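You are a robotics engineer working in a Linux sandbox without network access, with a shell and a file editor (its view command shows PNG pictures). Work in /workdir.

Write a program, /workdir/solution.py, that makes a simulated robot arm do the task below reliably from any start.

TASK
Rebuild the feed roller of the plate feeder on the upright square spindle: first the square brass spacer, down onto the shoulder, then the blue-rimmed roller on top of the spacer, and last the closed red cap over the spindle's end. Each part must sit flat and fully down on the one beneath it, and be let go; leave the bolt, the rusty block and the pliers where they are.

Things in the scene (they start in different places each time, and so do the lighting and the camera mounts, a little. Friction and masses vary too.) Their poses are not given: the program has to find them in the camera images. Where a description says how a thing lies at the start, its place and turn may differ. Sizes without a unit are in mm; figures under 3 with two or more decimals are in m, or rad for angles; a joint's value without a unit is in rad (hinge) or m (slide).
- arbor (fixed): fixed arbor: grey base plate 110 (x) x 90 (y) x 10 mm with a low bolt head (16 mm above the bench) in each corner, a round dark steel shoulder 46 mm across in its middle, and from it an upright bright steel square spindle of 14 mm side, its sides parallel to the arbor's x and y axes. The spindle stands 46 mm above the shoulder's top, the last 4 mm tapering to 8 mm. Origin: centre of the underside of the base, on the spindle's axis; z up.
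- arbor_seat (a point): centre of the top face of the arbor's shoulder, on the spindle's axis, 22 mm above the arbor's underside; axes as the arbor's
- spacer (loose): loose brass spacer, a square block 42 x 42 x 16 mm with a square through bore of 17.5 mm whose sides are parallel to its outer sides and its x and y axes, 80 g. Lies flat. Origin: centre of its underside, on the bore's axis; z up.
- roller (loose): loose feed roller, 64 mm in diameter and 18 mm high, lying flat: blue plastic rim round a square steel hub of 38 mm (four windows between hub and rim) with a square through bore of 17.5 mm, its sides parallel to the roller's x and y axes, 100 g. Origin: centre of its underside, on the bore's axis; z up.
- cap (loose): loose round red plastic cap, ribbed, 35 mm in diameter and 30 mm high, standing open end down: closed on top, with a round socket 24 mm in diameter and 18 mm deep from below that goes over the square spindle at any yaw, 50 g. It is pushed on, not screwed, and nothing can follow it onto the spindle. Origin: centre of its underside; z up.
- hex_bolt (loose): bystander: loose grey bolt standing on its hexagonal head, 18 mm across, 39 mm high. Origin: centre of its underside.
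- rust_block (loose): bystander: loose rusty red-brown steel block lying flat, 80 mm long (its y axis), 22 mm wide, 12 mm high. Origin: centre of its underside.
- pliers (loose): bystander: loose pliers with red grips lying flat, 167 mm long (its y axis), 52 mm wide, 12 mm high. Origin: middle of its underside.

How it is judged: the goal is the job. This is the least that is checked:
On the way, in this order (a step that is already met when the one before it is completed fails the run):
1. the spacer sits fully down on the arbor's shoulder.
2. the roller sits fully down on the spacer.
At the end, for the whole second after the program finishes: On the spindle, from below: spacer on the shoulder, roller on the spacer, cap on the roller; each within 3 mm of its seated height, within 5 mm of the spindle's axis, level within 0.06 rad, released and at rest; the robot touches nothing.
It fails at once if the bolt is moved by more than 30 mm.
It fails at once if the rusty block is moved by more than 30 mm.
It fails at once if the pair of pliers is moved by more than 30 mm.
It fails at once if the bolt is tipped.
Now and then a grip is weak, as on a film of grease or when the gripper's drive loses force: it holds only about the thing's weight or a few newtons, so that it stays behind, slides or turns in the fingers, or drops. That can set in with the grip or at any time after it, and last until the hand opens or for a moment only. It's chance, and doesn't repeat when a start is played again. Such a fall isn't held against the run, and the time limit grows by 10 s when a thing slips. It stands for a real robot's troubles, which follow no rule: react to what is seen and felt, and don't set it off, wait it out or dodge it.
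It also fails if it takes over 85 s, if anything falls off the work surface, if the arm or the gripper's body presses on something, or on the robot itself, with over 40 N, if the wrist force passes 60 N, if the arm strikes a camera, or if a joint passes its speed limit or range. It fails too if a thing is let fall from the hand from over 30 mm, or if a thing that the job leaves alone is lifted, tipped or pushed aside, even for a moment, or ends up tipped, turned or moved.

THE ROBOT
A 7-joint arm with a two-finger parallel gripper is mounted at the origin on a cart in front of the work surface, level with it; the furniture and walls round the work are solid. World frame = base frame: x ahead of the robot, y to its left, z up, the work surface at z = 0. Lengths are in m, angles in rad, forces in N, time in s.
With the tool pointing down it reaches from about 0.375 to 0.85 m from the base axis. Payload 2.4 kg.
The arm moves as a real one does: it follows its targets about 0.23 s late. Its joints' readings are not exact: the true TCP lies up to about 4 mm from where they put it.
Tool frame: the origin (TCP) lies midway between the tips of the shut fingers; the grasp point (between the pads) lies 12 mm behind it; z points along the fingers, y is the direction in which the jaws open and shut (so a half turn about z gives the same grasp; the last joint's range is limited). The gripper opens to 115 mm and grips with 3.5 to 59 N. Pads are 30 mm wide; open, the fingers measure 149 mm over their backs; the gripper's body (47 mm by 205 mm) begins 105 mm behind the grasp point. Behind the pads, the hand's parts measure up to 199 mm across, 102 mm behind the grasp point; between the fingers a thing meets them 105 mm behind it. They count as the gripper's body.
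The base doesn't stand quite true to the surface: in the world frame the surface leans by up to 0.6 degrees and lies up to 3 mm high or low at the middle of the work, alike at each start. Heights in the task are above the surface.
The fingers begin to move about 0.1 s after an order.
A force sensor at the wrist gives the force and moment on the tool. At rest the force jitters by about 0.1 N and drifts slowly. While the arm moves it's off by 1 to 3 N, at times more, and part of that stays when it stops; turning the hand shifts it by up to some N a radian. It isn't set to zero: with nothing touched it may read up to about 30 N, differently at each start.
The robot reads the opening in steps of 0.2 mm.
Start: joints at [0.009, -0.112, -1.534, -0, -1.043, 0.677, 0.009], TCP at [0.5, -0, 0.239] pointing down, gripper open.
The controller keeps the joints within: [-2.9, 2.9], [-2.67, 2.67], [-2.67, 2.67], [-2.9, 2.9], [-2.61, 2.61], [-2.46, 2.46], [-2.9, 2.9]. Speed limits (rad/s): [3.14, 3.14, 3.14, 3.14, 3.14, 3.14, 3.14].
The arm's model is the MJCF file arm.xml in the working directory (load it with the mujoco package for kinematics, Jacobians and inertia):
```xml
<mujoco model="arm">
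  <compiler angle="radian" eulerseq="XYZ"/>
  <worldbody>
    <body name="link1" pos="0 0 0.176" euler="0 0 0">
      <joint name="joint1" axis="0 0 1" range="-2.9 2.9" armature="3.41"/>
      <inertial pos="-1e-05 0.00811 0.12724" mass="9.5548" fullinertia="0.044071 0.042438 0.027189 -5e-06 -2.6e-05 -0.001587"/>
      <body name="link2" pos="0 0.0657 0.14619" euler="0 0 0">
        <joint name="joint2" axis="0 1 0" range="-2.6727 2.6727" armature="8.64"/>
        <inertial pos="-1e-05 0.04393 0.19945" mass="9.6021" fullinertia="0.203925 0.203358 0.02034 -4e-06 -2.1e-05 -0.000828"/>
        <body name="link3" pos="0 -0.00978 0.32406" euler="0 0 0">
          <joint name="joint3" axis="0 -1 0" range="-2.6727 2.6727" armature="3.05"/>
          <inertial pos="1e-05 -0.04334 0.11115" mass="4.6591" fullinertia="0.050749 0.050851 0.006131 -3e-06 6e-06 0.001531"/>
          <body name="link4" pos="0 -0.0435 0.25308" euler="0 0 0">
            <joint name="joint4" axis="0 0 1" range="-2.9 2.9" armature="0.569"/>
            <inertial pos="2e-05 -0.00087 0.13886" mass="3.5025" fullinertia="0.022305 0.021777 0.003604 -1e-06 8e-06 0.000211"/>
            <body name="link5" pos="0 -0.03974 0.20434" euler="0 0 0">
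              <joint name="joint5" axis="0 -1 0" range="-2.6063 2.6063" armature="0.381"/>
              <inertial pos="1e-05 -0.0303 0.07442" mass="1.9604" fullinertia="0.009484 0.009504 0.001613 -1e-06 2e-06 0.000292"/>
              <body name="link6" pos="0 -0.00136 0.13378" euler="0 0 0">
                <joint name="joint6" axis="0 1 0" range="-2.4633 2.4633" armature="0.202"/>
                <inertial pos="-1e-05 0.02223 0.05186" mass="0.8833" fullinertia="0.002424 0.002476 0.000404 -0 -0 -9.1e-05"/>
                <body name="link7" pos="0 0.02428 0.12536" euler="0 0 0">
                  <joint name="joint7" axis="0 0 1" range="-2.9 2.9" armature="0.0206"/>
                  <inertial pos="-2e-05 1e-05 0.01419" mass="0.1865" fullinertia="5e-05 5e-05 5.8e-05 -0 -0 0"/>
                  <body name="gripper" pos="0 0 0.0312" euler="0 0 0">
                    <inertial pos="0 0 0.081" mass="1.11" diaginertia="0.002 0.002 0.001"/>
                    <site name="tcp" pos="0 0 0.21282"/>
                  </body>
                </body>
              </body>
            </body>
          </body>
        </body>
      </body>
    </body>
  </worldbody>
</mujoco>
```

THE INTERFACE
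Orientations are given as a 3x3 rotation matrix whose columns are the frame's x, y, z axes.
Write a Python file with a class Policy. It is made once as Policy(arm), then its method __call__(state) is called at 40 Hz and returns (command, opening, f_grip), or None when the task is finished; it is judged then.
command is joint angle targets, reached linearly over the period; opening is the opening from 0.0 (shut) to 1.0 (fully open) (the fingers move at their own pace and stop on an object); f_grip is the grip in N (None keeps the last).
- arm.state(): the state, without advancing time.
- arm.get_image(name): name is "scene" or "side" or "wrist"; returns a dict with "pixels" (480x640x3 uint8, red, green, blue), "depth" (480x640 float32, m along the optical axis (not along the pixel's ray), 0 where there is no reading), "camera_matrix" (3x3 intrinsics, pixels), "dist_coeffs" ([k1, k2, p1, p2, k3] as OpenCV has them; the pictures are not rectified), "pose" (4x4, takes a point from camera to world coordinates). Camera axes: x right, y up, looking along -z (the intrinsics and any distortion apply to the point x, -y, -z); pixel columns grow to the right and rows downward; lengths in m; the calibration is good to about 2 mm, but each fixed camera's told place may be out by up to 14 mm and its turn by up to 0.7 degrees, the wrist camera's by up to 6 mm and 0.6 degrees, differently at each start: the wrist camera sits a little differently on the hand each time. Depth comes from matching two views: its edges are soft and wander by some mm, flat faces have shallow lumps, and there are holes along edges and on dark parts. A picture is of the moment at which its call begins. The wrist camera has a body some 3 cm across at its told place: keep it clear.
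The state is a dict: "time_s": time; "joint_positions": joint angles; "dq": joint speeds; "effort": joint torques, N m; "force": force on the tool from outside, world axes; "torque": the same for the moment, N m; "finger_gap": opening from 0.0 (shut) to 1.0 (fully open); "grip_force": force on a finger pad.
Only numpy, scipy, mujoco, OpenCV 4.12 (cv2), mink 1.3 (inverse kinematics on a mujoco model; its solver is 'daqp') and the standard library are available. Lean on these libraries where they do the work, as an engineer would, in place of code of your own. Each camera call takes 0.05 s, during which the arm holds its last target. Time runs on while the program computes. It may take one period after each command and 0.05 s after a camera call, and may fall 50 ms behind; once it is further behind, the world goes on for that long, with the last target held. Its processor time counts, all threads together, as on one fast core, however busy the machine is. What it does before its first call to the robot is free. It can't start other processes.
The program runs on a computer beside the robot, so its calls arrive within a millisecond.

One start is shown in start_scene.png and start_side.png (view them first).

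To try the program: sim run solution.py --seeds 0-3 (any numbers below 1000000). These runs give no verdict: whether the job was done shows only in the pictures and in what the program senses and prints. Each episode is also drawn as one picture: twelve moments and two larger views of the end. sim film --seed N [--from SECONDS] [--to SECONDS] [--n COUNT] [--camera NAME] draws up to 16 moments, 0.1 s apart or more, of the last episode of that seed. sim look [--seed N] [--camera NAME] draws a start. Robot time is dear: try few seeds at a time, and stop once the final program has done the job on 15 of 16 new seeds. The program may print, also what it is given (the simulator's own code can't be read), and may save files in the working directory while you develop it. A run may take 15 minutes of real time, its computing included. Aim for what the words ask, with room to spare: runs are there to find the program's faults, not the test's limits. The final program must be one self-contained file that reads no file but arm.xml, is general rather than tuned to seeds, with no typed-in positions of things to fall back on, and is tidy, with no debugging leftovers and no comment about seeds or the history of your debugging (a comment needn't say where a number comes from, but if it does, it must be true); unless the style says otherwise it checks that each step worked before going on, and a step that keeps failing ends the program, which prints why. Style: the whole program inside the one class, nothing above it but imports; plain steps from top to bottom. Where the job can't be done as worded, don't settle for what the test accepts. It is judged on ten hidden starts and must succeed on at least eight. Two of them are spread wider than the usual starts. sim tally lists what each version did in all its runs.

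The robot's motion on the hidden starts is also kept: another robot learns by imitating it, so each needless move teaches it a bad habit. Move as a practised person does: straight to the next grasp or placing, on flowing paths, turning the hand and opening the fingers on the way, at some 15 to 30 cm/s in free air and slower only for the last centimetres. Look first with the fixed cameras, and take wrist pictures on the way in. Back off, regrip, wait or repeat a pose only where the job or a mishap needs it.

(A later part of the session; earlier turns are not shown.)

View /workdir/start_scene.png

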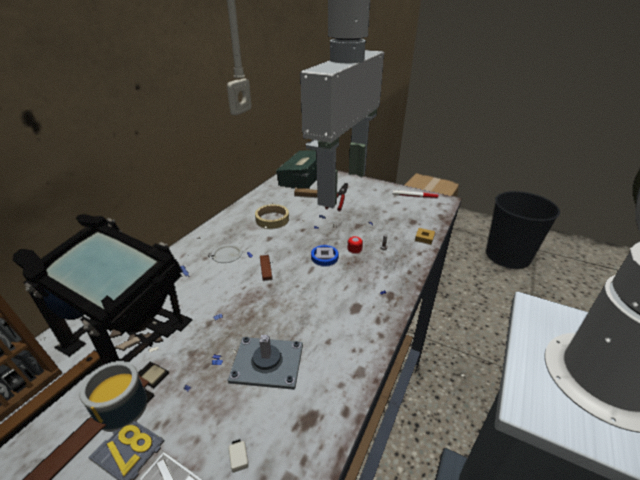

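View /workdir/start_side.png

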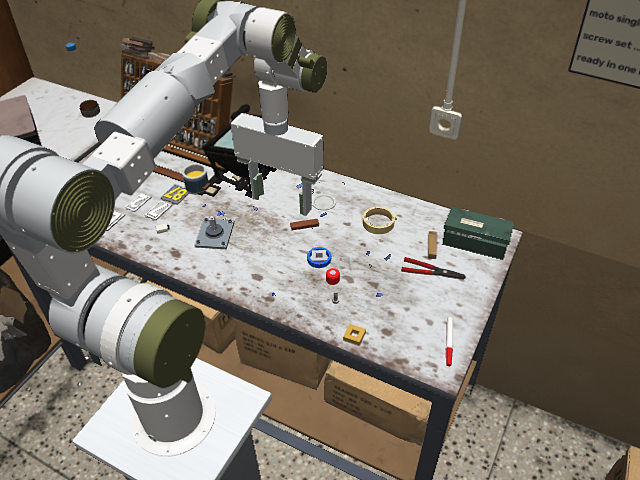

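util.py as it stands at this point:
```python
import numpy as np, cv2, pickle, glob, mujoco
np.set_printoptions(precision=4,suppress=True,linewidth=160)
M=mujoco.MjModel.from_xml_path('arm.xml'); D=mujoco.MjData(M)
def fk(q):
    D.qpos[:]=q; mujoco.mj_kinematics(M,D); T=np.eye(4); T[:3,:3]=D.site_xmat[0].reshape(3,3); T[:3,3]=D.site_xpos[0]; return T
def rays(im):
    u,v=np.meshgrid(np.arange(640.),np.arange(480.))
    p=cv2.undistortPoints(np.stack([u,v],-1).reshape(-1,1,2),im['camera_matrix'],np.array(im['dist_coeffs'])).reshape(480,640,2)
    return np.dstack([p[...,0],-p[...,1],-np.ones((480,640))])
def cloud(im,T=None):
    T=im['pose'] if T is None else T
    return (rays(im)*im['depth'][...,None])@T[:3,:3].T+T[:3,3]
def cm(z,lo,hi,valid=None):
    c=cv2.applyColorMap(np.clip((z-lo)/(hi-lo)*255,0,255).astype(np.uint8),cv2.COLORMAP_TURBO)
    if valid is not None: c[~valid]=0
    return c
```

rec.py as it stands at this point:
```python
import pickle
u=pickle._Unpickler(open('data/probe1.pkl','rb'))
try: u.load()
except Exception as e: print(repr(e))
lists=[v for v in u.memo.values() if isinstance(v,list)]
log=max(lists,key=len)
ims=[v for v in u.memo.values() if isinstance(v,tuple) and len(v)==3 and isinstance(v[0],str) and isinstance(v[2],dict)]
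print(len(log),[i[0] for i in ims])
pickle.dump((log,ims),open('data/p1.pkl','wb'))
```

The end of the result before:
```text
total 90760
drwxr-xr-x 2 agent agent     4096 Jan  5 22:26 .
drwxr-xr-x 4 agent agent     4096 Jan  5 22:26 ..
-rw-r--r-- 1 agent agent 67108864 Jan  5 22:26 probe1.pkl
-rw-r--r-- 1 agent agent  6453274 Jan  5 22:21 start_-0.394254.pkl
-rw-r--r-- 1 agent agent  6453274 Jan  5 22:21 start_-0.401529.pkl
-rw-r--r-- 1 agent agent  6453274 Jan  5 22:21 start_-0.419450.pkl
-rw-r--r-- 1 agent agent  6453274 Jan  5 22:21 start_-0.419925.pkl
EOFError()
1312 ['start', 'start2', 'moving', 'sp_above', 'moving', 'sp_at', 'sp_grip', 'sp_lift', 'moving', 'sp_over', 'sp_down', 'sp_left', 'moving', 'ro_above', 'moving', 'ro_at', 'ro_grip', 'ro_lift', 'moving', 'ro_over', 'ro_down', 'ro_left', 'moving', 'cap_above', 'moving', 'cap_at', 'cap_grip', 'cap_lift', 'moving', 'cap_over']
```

```bash
cd /workdir; rm data/probe1.pkl; cat >> util.py <<'E'
def plot(t,rows,name='pics/p.png',W=1800,H=190):
    out=[]
    for title,Y in rows:
        Y=np.array(Y).reshape(len(t),-1); im=np.full((H,W,3),255,np.uint8); lo,hi=Y.min(),Y.max()+1e-9
        X=(t-t[0])/(t[-1]-t[0])*(W-1)
        for s in range(int(t[0])+1,int(t[-1])+1):
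            x=int((s-t[0])/(t[-1]-t[0])*(W-1)); cv2.line(im,(x,0),(x,H),(225,)*3); cv2.putText(im,str(s),(x,H-3),0,.4,(0,0,0))
        y0=int(H-5-(0-lo)/(hi-lo)*(H-10)); cv2.line(im,(0,y0),(W,y0),(200,)*3)
        for k in range(Y.shape[1]):
            cv2.polylines(im,[np.c_[X,H-5-(Y[:,k]-lo)/(hi-lo)*(H-10)].astype(np.int32)],False,[(0,0,255),(0,160,0),(255,0,0),(0,0,0),(200,0,200),(0,160,200),(160,160,0)][k],1,cv2.LINE_AA)
        cv2.putText(im,f'{title} [{lo:.3f},{hi:.3f}]',(5,14),0,.5,(0,0,0)); im[-1]=0; out.append(im)
    cv2.imwrite(name,np.vstack(out))
E
cat > a1.py <<'E'
from util import *
from scipy.spatial.transform import Rotation as R
log,ims=pickle.load(open('data/p1.pkl','rb'))
t=np.array([l[0]['time_s'] for l in log]); q=np.array([l[0]['joint_positions'] for l in log]); qc=np.array([l[1] for l in log]); pc=np.array([l[3] for l in log])
T=np.array([fk(x) for x in q]); F=np.array([l[0]['force'] for l in log]); Q=np.array([l[0]['torque'] for l in log])
dl=lambda Y,d:np.array([np.interp(t-d,t,y) for y in Y.T]).T
plot(t,[('z',np.c_[T[:,2,3],pc[:,2]]),('err mm vs delayed',1e3*(T[:,:3,3]-dl(pc[:,:3],.25))),('qerr',q-dl(qc,.25)),('tilt',T[:,:2,2]),('F',F-F[0]),('M',Q-Q[0]),('gap',[(l[0]['finger_gap']*115,l[2]*115,l[0]['grip_force']) for l in log])])
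for i in range(0,40,3): print(t[i],T[i,:3,3],q[i]-qc[i])
for n,st,im in ims: print(n,st['time_s'],fk(st['joint_positions'])[:3,3],st['finger_gap']*115,st['grip_force'])
I=[im['pixels'][...,::-1] for n,st,im in ims]
k=[3,5,6,8,9,10,13,16,19,23,26,29]
cv2.imwrite('pics/m.png',np.vstack([np.hstack([I[j] for j in k[i:i+3]]) for i in range(0,12,3)]))
E
python a1.py
```

View /workdir/pics/p.png

View /workdir/pics/m.png

```text
0.0 [0.4941 0.0006 0.23  ] [ 0.      0.0052 -0.0116  0.0014 -0.0023 -0.001   0.    ]
0.125 [0.4941 0.0007 0.2301] [ 0.0001  0.0052 -0.0116  0.0015 -0.0023 -0.001  -0.    ]
0.2 [0.4939 0.0007 0.2298] [ 0.      0.0054 -0.0118  0.0015 -0.0024 -0.0009  0.    ]
0.275 [0.4935 0.0007 0.2293] [ 0.      0.0058 -0.0123  0.0016 -0.0026 -0.0009  0.    ]
0.35 [0.4947 0.0007 0.2309] [ 0.0001  0.0054 -0.0097  0.0015 -0.0024 -0.0009 -0.    ]
0.425 [0.4959 0.0007 0.2328] [-0.      0.0047 -0.0067  0.0015 -0.0025 -0.0008  0.    ]
0.5 [0.4974 0.0007 0.235 ] [ 0.0001  0.0032 -0.0042  0.0015 -0.002  -0.0009 -0.    ]
0.575 [0.4986 0.0007 0.2366] [ 0.      0.002  -0.0025  0.0015 -0.0013 -0.0009  0.    ]
0.65 [0.4991 0.0007 0.2375] [ 0.0001  0.0011 -0.0015  0.0015 -0.001  -0.0009  0.    ]
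0.725 [0.4995 0.0004 0.238 ] [-0.      0.0007 -0.001   0.0008 -0.0007 -0.0008  0.    ]
0.8 [0.4998 0.0003 0.2384] [ 0.0001  0.0004 -0.0007  0.0006 -0.0005 -0.0008  0.    ]
0.925 [0.5    0.0002 0.2387] [ 0.0001  0.     -0.0004  0.0003 -0.0004 -0.0008  0.    ]
1.0 [0.5    0.0001 0.2388] [ 0.0005 -0.0014 -0.0003  0.0002 -0.0011  0.0002  0.0007]
1.075 [0.4999 0.0001 0.2389] [ 0.0019 -0.0056 -0.0003  0.0002 -0.0037  0.0018  0.0027]
start 0.0 [0.4941 0.0006 0.23  ] 115.09274193548386 0.0
start2 0.85 [0.4999 0.0003 0.2385] 115.09274193548386 0.0
moving 1.625 [ 0.5237 -0.0107  0.2099] 74.69016649323622 0.0
sp_above 2.75 [ 0.6038 -0.0487  0.111 ] 74.69016649323622 0.0
moving 3.475 [ 0.6047 -0.0492  0.0677] 74.69016649323622 0.0
sp_at 4.45 [ 0.6042 -0.0492  0.0123] 74.69016649323622 0.0
sp_grip 5.4 [ 0.604  -0.0492  0.012 ] 41.49453694068678 29.96637314558029
sp_lift 6.35 [ 0.6056 -0.0492  0.0978] 41.49453694068678 29.963578283786774
moving 7.5 [0.5574 0.056  0.1044] 41.49453694068678 29.96306173503399
sp_over 8.65 [0.5221 0.1312 0.0953] 41.49453694068678 29.96705688536167
sp_down 10.2 [0.5238 0.1313 0.0803] 41.49453694068678 30.032057538628578
sp_left 11.85 [0.5226 0.131  0.1142] 74.69016649323622 0.0
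moving 12.625 [0.5058 0.1054 0.1191] 97.83975026014568 0.0
ro_above 13.75 [0.4514 0.0145 0.1103] 97.83975026014568 0.0
moving 14.475 [0.4511 0.0139 0.068 ] 97.83975026014568 0.0
ro_at 15.45 [0.4512 0.0139 0.0123] 97.83975026014568 0.0
ro_grip 16.4 [0.451  0.0139 0.012 ] 62.02341311134235 29.998744676850038
ro_lift 17.35 [0.4527 0.014  0.0975] 62.02341311134235 29.997074344719294
moving 18.5 [0.4919 0.0821 0.1015] 62.02341311134235 29.995373073761584
ro_over 19.65 [0.5219 0.131  0.0951] 62.02341311134235 29.99660338915419
ro_down 21.45 [0.5227 0.131  0.0754] 62.02341311134235 30.03884246922098
ro_left 23.1 [0.5226 0.1312 0.1136] 97.83975026014568 0.0
moving 23.875 [0.4942 0.04   0.1211] 69.01196670135276 0.0
cap_above 25.0 [ 0.3886 -0.2744  0.1114] 69.01196670135276 0.0
moving 25.725 [ 0.3884 -0.2773  0.0679] 69.01196670135276 0.0
cap_at 26.7 [ 0.3881 -0.2772  0.0123] 69.01196670135276 0.0
cap_grip 27.65 [ 0.388  -0.2771  0.0121] 34.069198751300725 29.997938859451097
cap_lift 28.6 [ 0.3893 -0.278   0.0976] 34.069198751300725 29.99714763922384
moving 29.75 [ 0.4682 -0.0398  0.1036] 34.069198751300725 29.996544623281807
cap_over 30.9 [0.5218 0.1306 0.0951] 34.069198751300725 29.99685699105612
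```

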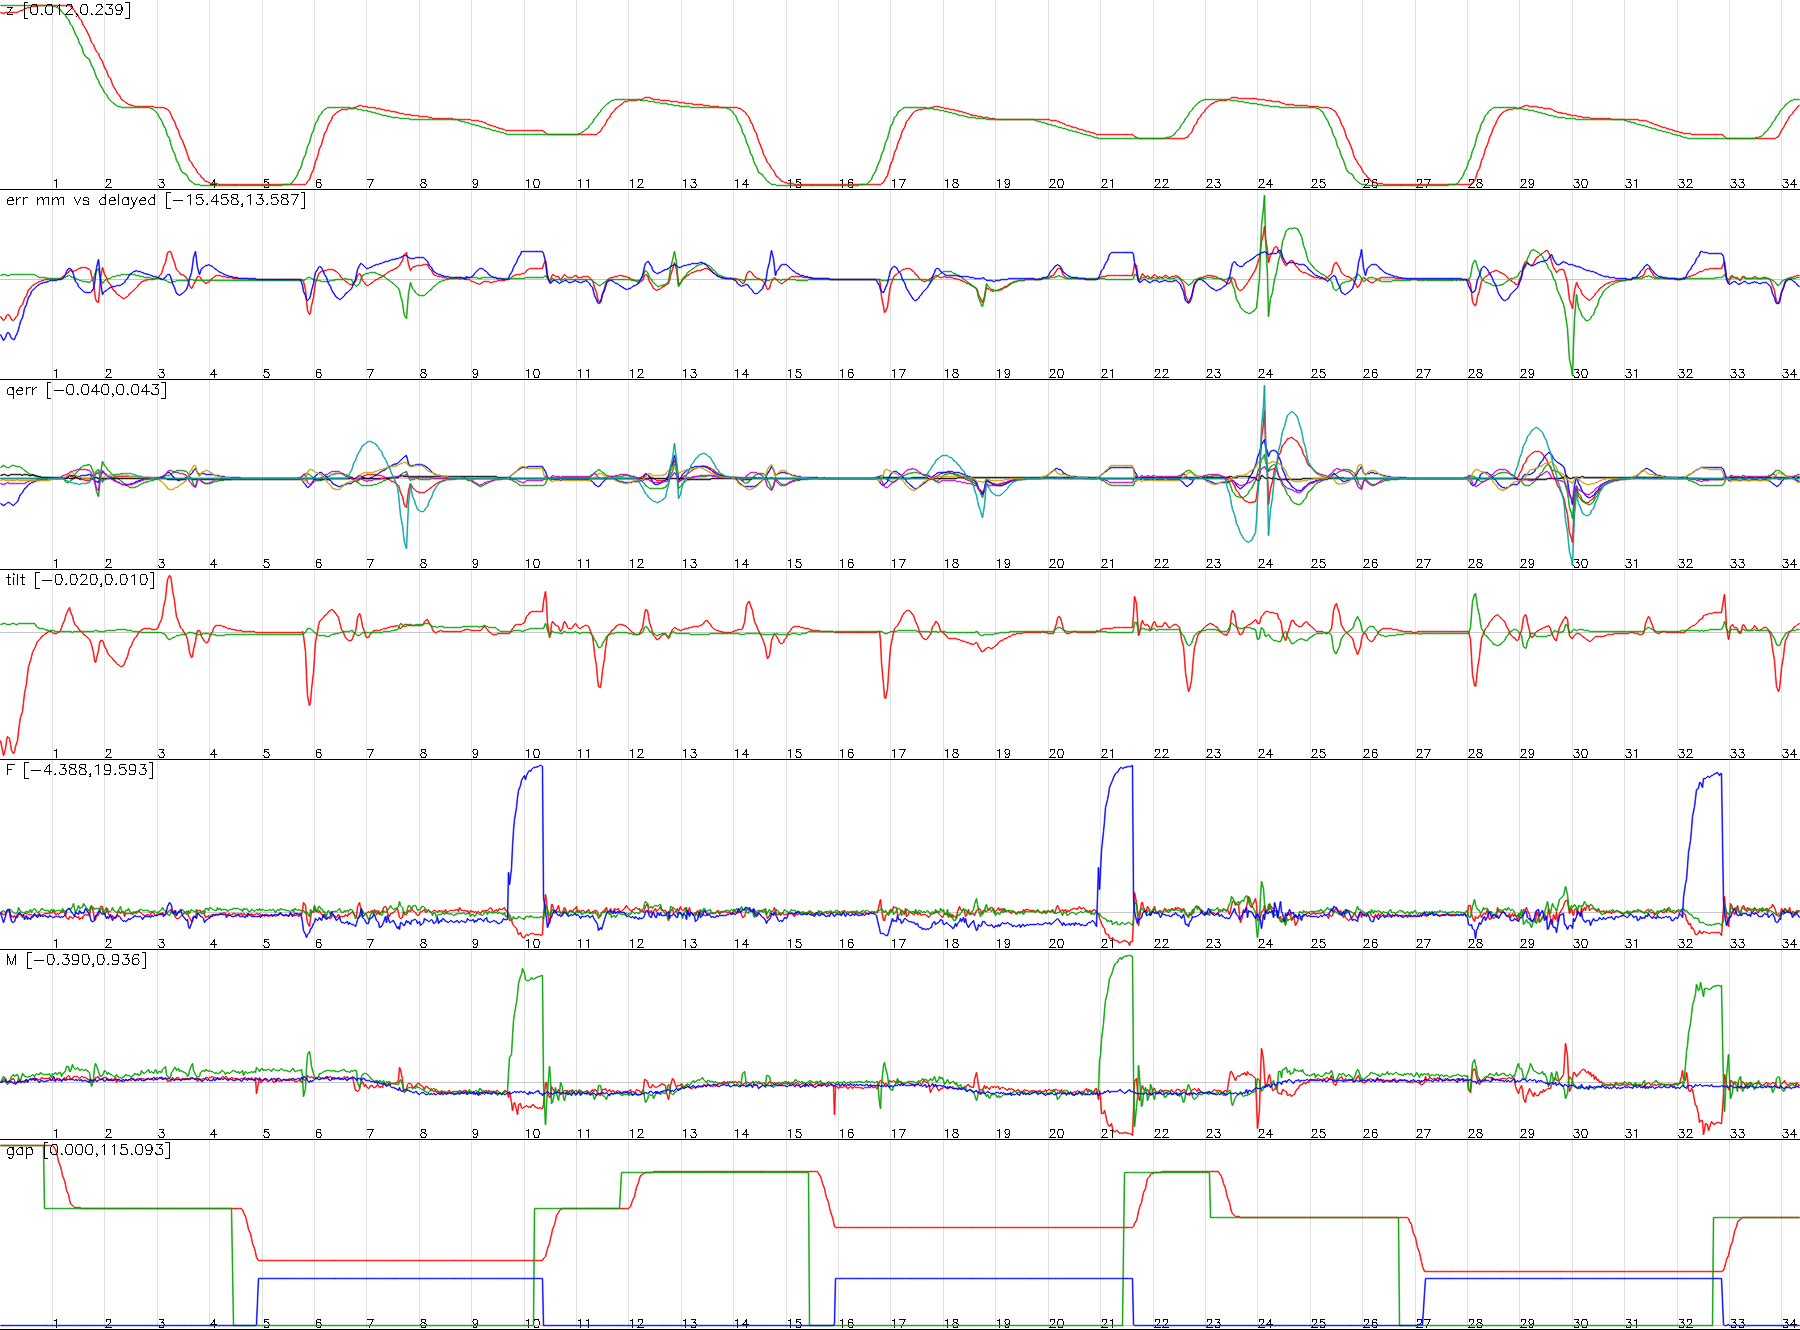

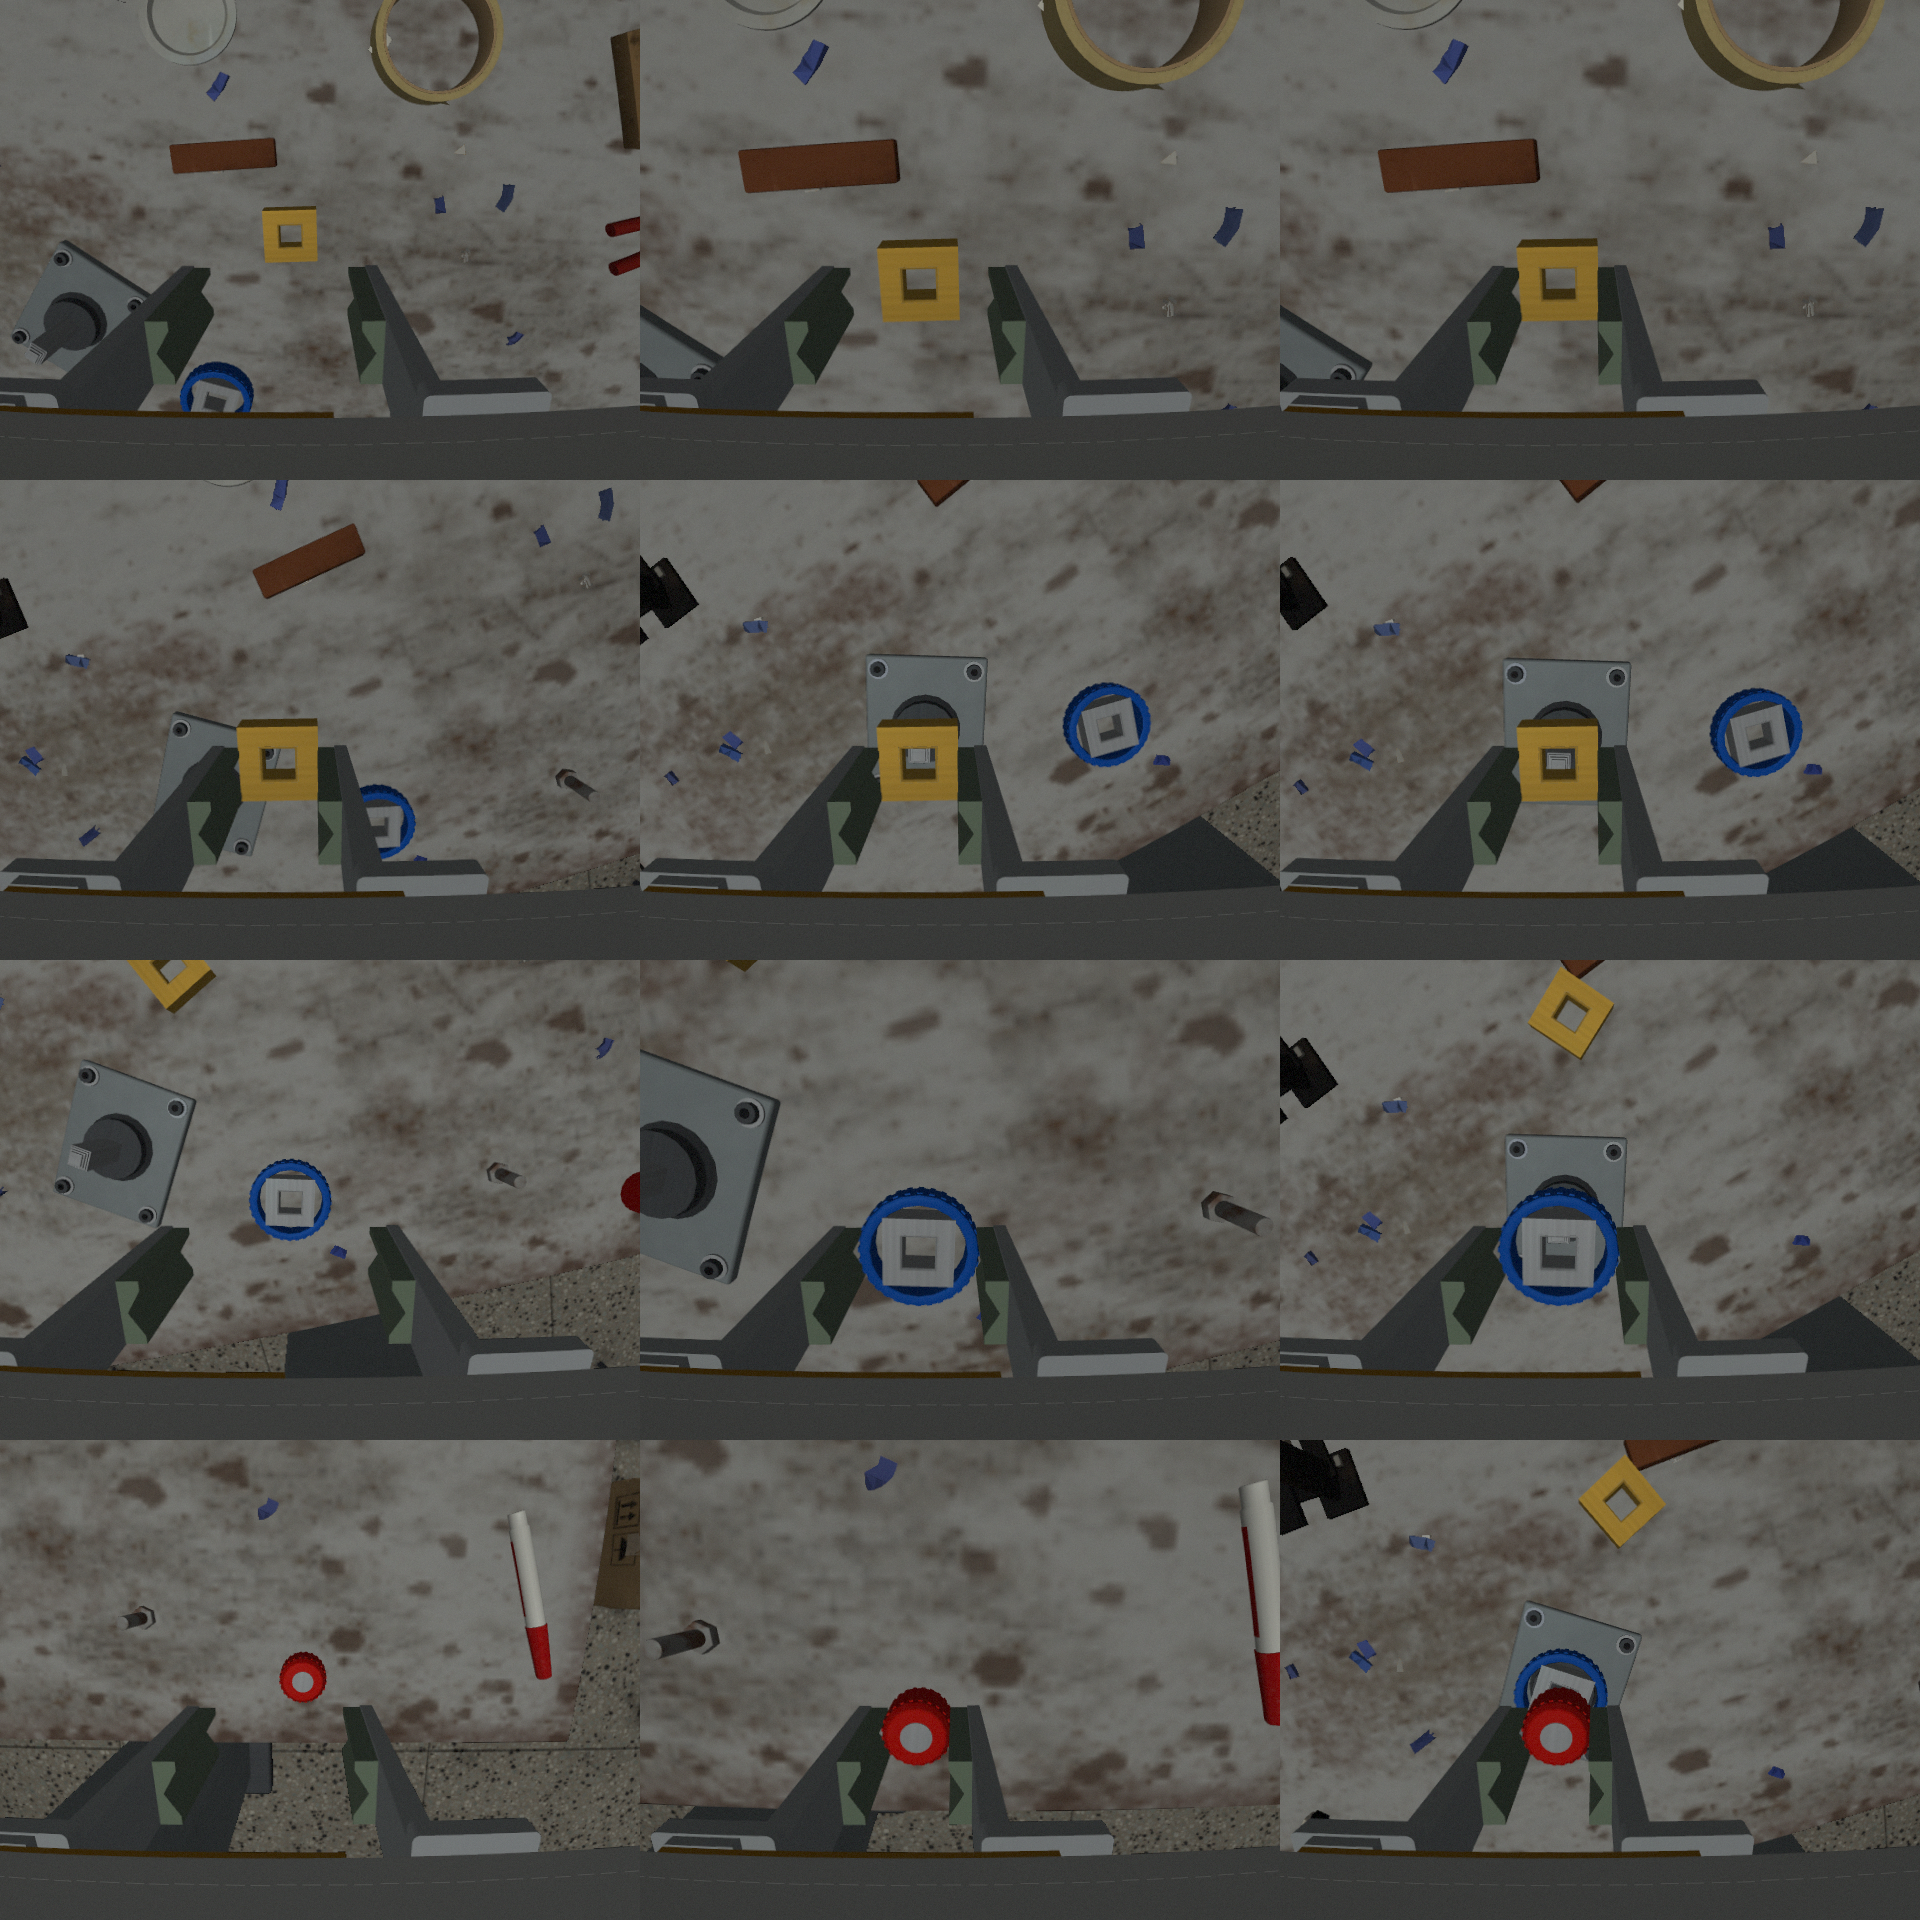

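```bash
cd /workdir; cat >> util.py <<'E'
def level(im):
    P=cloud(im)[im['depth']>0][::7]; P=P[abs(P[:,2])<.03]
    k=np.ones(len(P),bool);A=np.c_[P[:,:2],np.ones(len(P))]
    for i in range(8):
        c=np.linalg.lstsq(A[k],P[k,2],rcond=None)[0]; e=P[:,2]-A@c; k=abs(e)<2.5*e[k].std()
    from scipy.spatial.transform import Rotation as R
    n=np.array([-c[0],-c[1],1]); T=im['pose'].copy(); T[:3,:3]=R.align_vectors([0,0,1],n)[0].as_matrix()@T[:3,:3]; T[2,3]=(n@T[:3,3]-c[2])/np.linalg.norm(n)
    return T,c,e[k].std()
def proj(im,T,P):
    p=(P-T[:3,3])@T[:3,:3]; x=np.stack([p[...,0],-p[...,1]],-1)/-p[...,2:]; x=x*(1+im['dist_coeffs'][0]*(x*x).sum(-1,keepdims=True)); K=im['camera_matrix']; return (x*K[0,0]+K[:2,2]).astype(np.float32)
def ortho(im,T,c,h,half,res,src=None):
    g=np.arange(-half,half+1e-9,res); X,Y=np.meshgrid(g,g); 
    return cv2.remap(im['pixels'] if src is None else src,proj(im,T,np.dstack([c[0]+X,c[1]-Y,h+0*X])),None,cv2.INTER_CUBIC)
E
cat > a2.py <<'E'
from util import *
log,ims=pickle.load(open('data/p1.pkl','rb'))
for n,st,im in ims:
    if 'pose' in im:
        T,c,s=level(im); p=fk(st['joint_positions']); print(n,c[:2],c@[p[0,3],p[1,3],1],s,(np.linalg.inv(p)@im['pose'])[:3,3])
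tiles=[]
for k,c,h,half in [(13,(.522,.131),.016,.075),(9,(.522,.131),.016,.075),(13,(.522,.131),.068,.02),(15,(.451,.014),.018,.04),(25,(.388,-.28),.03,.03),(25,(.388,-.28),.0,.03)]:
    im=ims[k][2];T=level(im)[0]; tiles.append(cv2.convertScaleAbs(ortho(im,T,c,h,half,half/300)[...,::-1],alpha=1.7))
cv2.imwrite('pics/m.png',np.vstack([np.hstack(tiles[:3]),np.hstack(tiles[3:])]))
tiles=[]
for k in (9,19,28):
    im=ims[k][2]; T=np.linalg.inv(fk(ims[k][1]['joint_positions']))@im['pose']; P=cloud(im,T)
    a=np.vstack([cv2.convertScaleAbs(im['pixels'][200:400,170:380,::-1],alpha=1.7),cm(-P[...,2],-.02,.07,im['depth']>0)[200:400,170:380]])
    tiles.append(cv2.resize(a,None,fx=3,fy=3,interpolation=0))
cv2.imwrite('pics/m2.png',np.hstack(tiles))
for f in sorted(glob.glob('data/start*')):
    d=pickle.load(open(f,'rb')); im=d['wrist']; P=cloud(im,T); I=cv2.GaussianBlur(im['pixels'].astype(np.float32),(3,3),0)
    g=(I[...,1]>1.07*I[...,0])&(I[...,1]>1.15*I[...,2])&(im['depth']<.2)
    g&=I[...,1]>.75*np.percentile(I[...,1][g],97)
    n,L,S,C=cv2.connectedComponentsWithStats(g.astype(np.uint8))
    for j in np.argsort(-S[:,4])[1:3]:
        m=(L==j)&(im['depth']>0); print(S[j],np.median(P[m],0),I[m].mean(0))
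E
python a2.py
```

View /workdir/pics/m.png

View /workdir/pics/m2.png

```text
start [-0.0072  0.0191] 0.006736958808763717 0.0008430422255083714 [-0.0778 -0.0227 -0.1934]
start2 [-0.0073  0.0193] 0.006698507684820373 0.0008639937998302574 [-0.0778 -0.0227 -0.1934]
moving [-0.0071  0.0195] 0.006421493223779185 0.0008233797810698225 [-0.0778 -0.0227 -0.1934]
sp_above [-0.0069  0.0194] 0.005595589706106289 0.0007181299447765222 [-0.0778 -0.0227 -0.1934]
moving [-0.0069  0.0193] 0.005412735394385066 0.0006784366606637287 [-0.0778 -0.0227 -0.1934]
sp_at [-0.007  0.019] 0.005214897866638581 0.0006302492486311002 [-0.0778 -0.0227 -0.1934]
sp_grip [-0.0069  0.0189] 0.005195148769803174 0.000632305491259763 [-0.0778 -0.0227 -0.1934]
sp_lift [-0.0067  0.0193] 0.005510884860908343 0.0007033055709986132 [-0.0778 -0.0227 -0.1934]
moving [-0.0056  0.0197] 0.005957250879724346 0.0007003367954504811 [-0.0778 -0.0227 -0.1934]
sp_over [-0.0049  0.019 ] 0.006233014095054757 0.000694051657833022 [-0.0778 -0.0227 -0.1934]
sp_down [-0.0049  0.019 ] 0.006147527369350357 0.0006777516167912895 [-0.0778 -0.0227 -0.1934]
sp_left [-0.005  0.019] 0.006302693661285086 0.0007074054198082254 [-0.0778 -0.0227 -0.1934]
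moving [-0.0052  0.0192] 0.006343679311842645 0.0007099458616676501 [-0.0778 -0.0227 -0.1934]
ro_above [-0.0058  0.0197] 0.0063794883088699504 0.000709834001232209 [-0.0778 -0.0227 -0.1934]
moving [-0.0059  0.0197] 0.006218468531917893 0.0006699113397903528 [-0.0778 -0.0227 -0.1934]
ro_at [-0.0058  0.0195] 0.006026108188545622 0.0006244311731298903 [-0.0778 -0.0227 -0.1934]
ro_grip [-0.0059  0.0195] 0.00602294120427997 0.0006244045106297907 [-0.0778 -0.0227 -0.1934]
ro_lift [-0.0057  0.0197] 0.006301905040185636 0.0006941342658492475 [-0.0778 -0.0227 -0.1934]
moving [-0.0054  0.0194] 0.00629840337354157 0.0007048829813241745 [-0.0778 -0.0227 -0.1934]
ro_over [-0.0049  0.0191] 0.0062362579735482605 0.000692209405164155 [-0.0778 -0.0227 -0.1934]
ro_down [-0.005  0.019] 0.006147647554239434 0.0006716815388348819 [-0.0778 -0.0227 -0.1934]
ro_left [-0.005   0.0191] 0.0063123510528192315 0.0007055129779054923 [-0.0778 -0.0227 -0.1934]
moving [-0.0046  0.0196] 0.006271138217240943 0.0007045558924243665 [-0.0778 -0.0227 -0.1934]
cap_above [-0.0022  0.0179] 0.0060962144107814895 0.0007128493145342733 [-0.0778 -0.0227 -0.1934]
moving [-0.0021  0.0179] 0.005915531499158387 0.0006738066852267651 [-0.0778 -0.0227 -0.1934]
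cap_at [-0.0022  0.0176] 0.005706780625295172 0.0006295209104183628 [-0.0778 -0.0227 -0.1934]
cap_grip [-0.0022  0.0177] 0.00571409207366693 0.0006249658606062385 [-0.0778 -0.0227 -0.1934]
cap_lift [-0.0019  0.018 ] 0.006003649766022956 0.0006964310070633421 [-0.0778 -0.0227 -0.1934]
moving [-0.0052  0.0197] 0.006161519108192765 0.000701342868644724 [-0.0778 -0.0227 -0.1934]
cap_over [-0.0071  0.0193] 0.006245031269894722 0.0006874353824910424 [-0.0778 -0.0227 -0.1934]
[ 405  321   28   61 1006] [ 0.0038 -0.0641 -0.0629] [ 89.5285 100.3114  81.7497]
[ 97 318  30  61 922] [ 0.0021  0.0617 -0.0623] [ 90.5753 101.3386  83.1873]
[ 81 317  32  61 875] [ 0.0008  0.0667 -0.0639] [90.8186 98.0337 76.3453]
[396 318  26  62 801] [ 0.0054 -0.0598 -0.0637] [91.0191 98.319  76.8501]
[ 410  320   28   63 1040] [ 0.0018 -0.0654 -0.0649] [78.0435 89.4284 74.8595]
[ 94 321  33  62 982] [ 0.0021  0.0605 -0.066 ] [78.3157 89.7341 74.941 ]
[ 407  313   28   65 1100] [-0.0011 -0.0637 -0.0654] [ 95.8218 107.895   88.9774]
[  88  313   32   63 1020] [-0.0014  0.0625 -0.066 ] [ 93.5294 105.6093  86.827 ]
```

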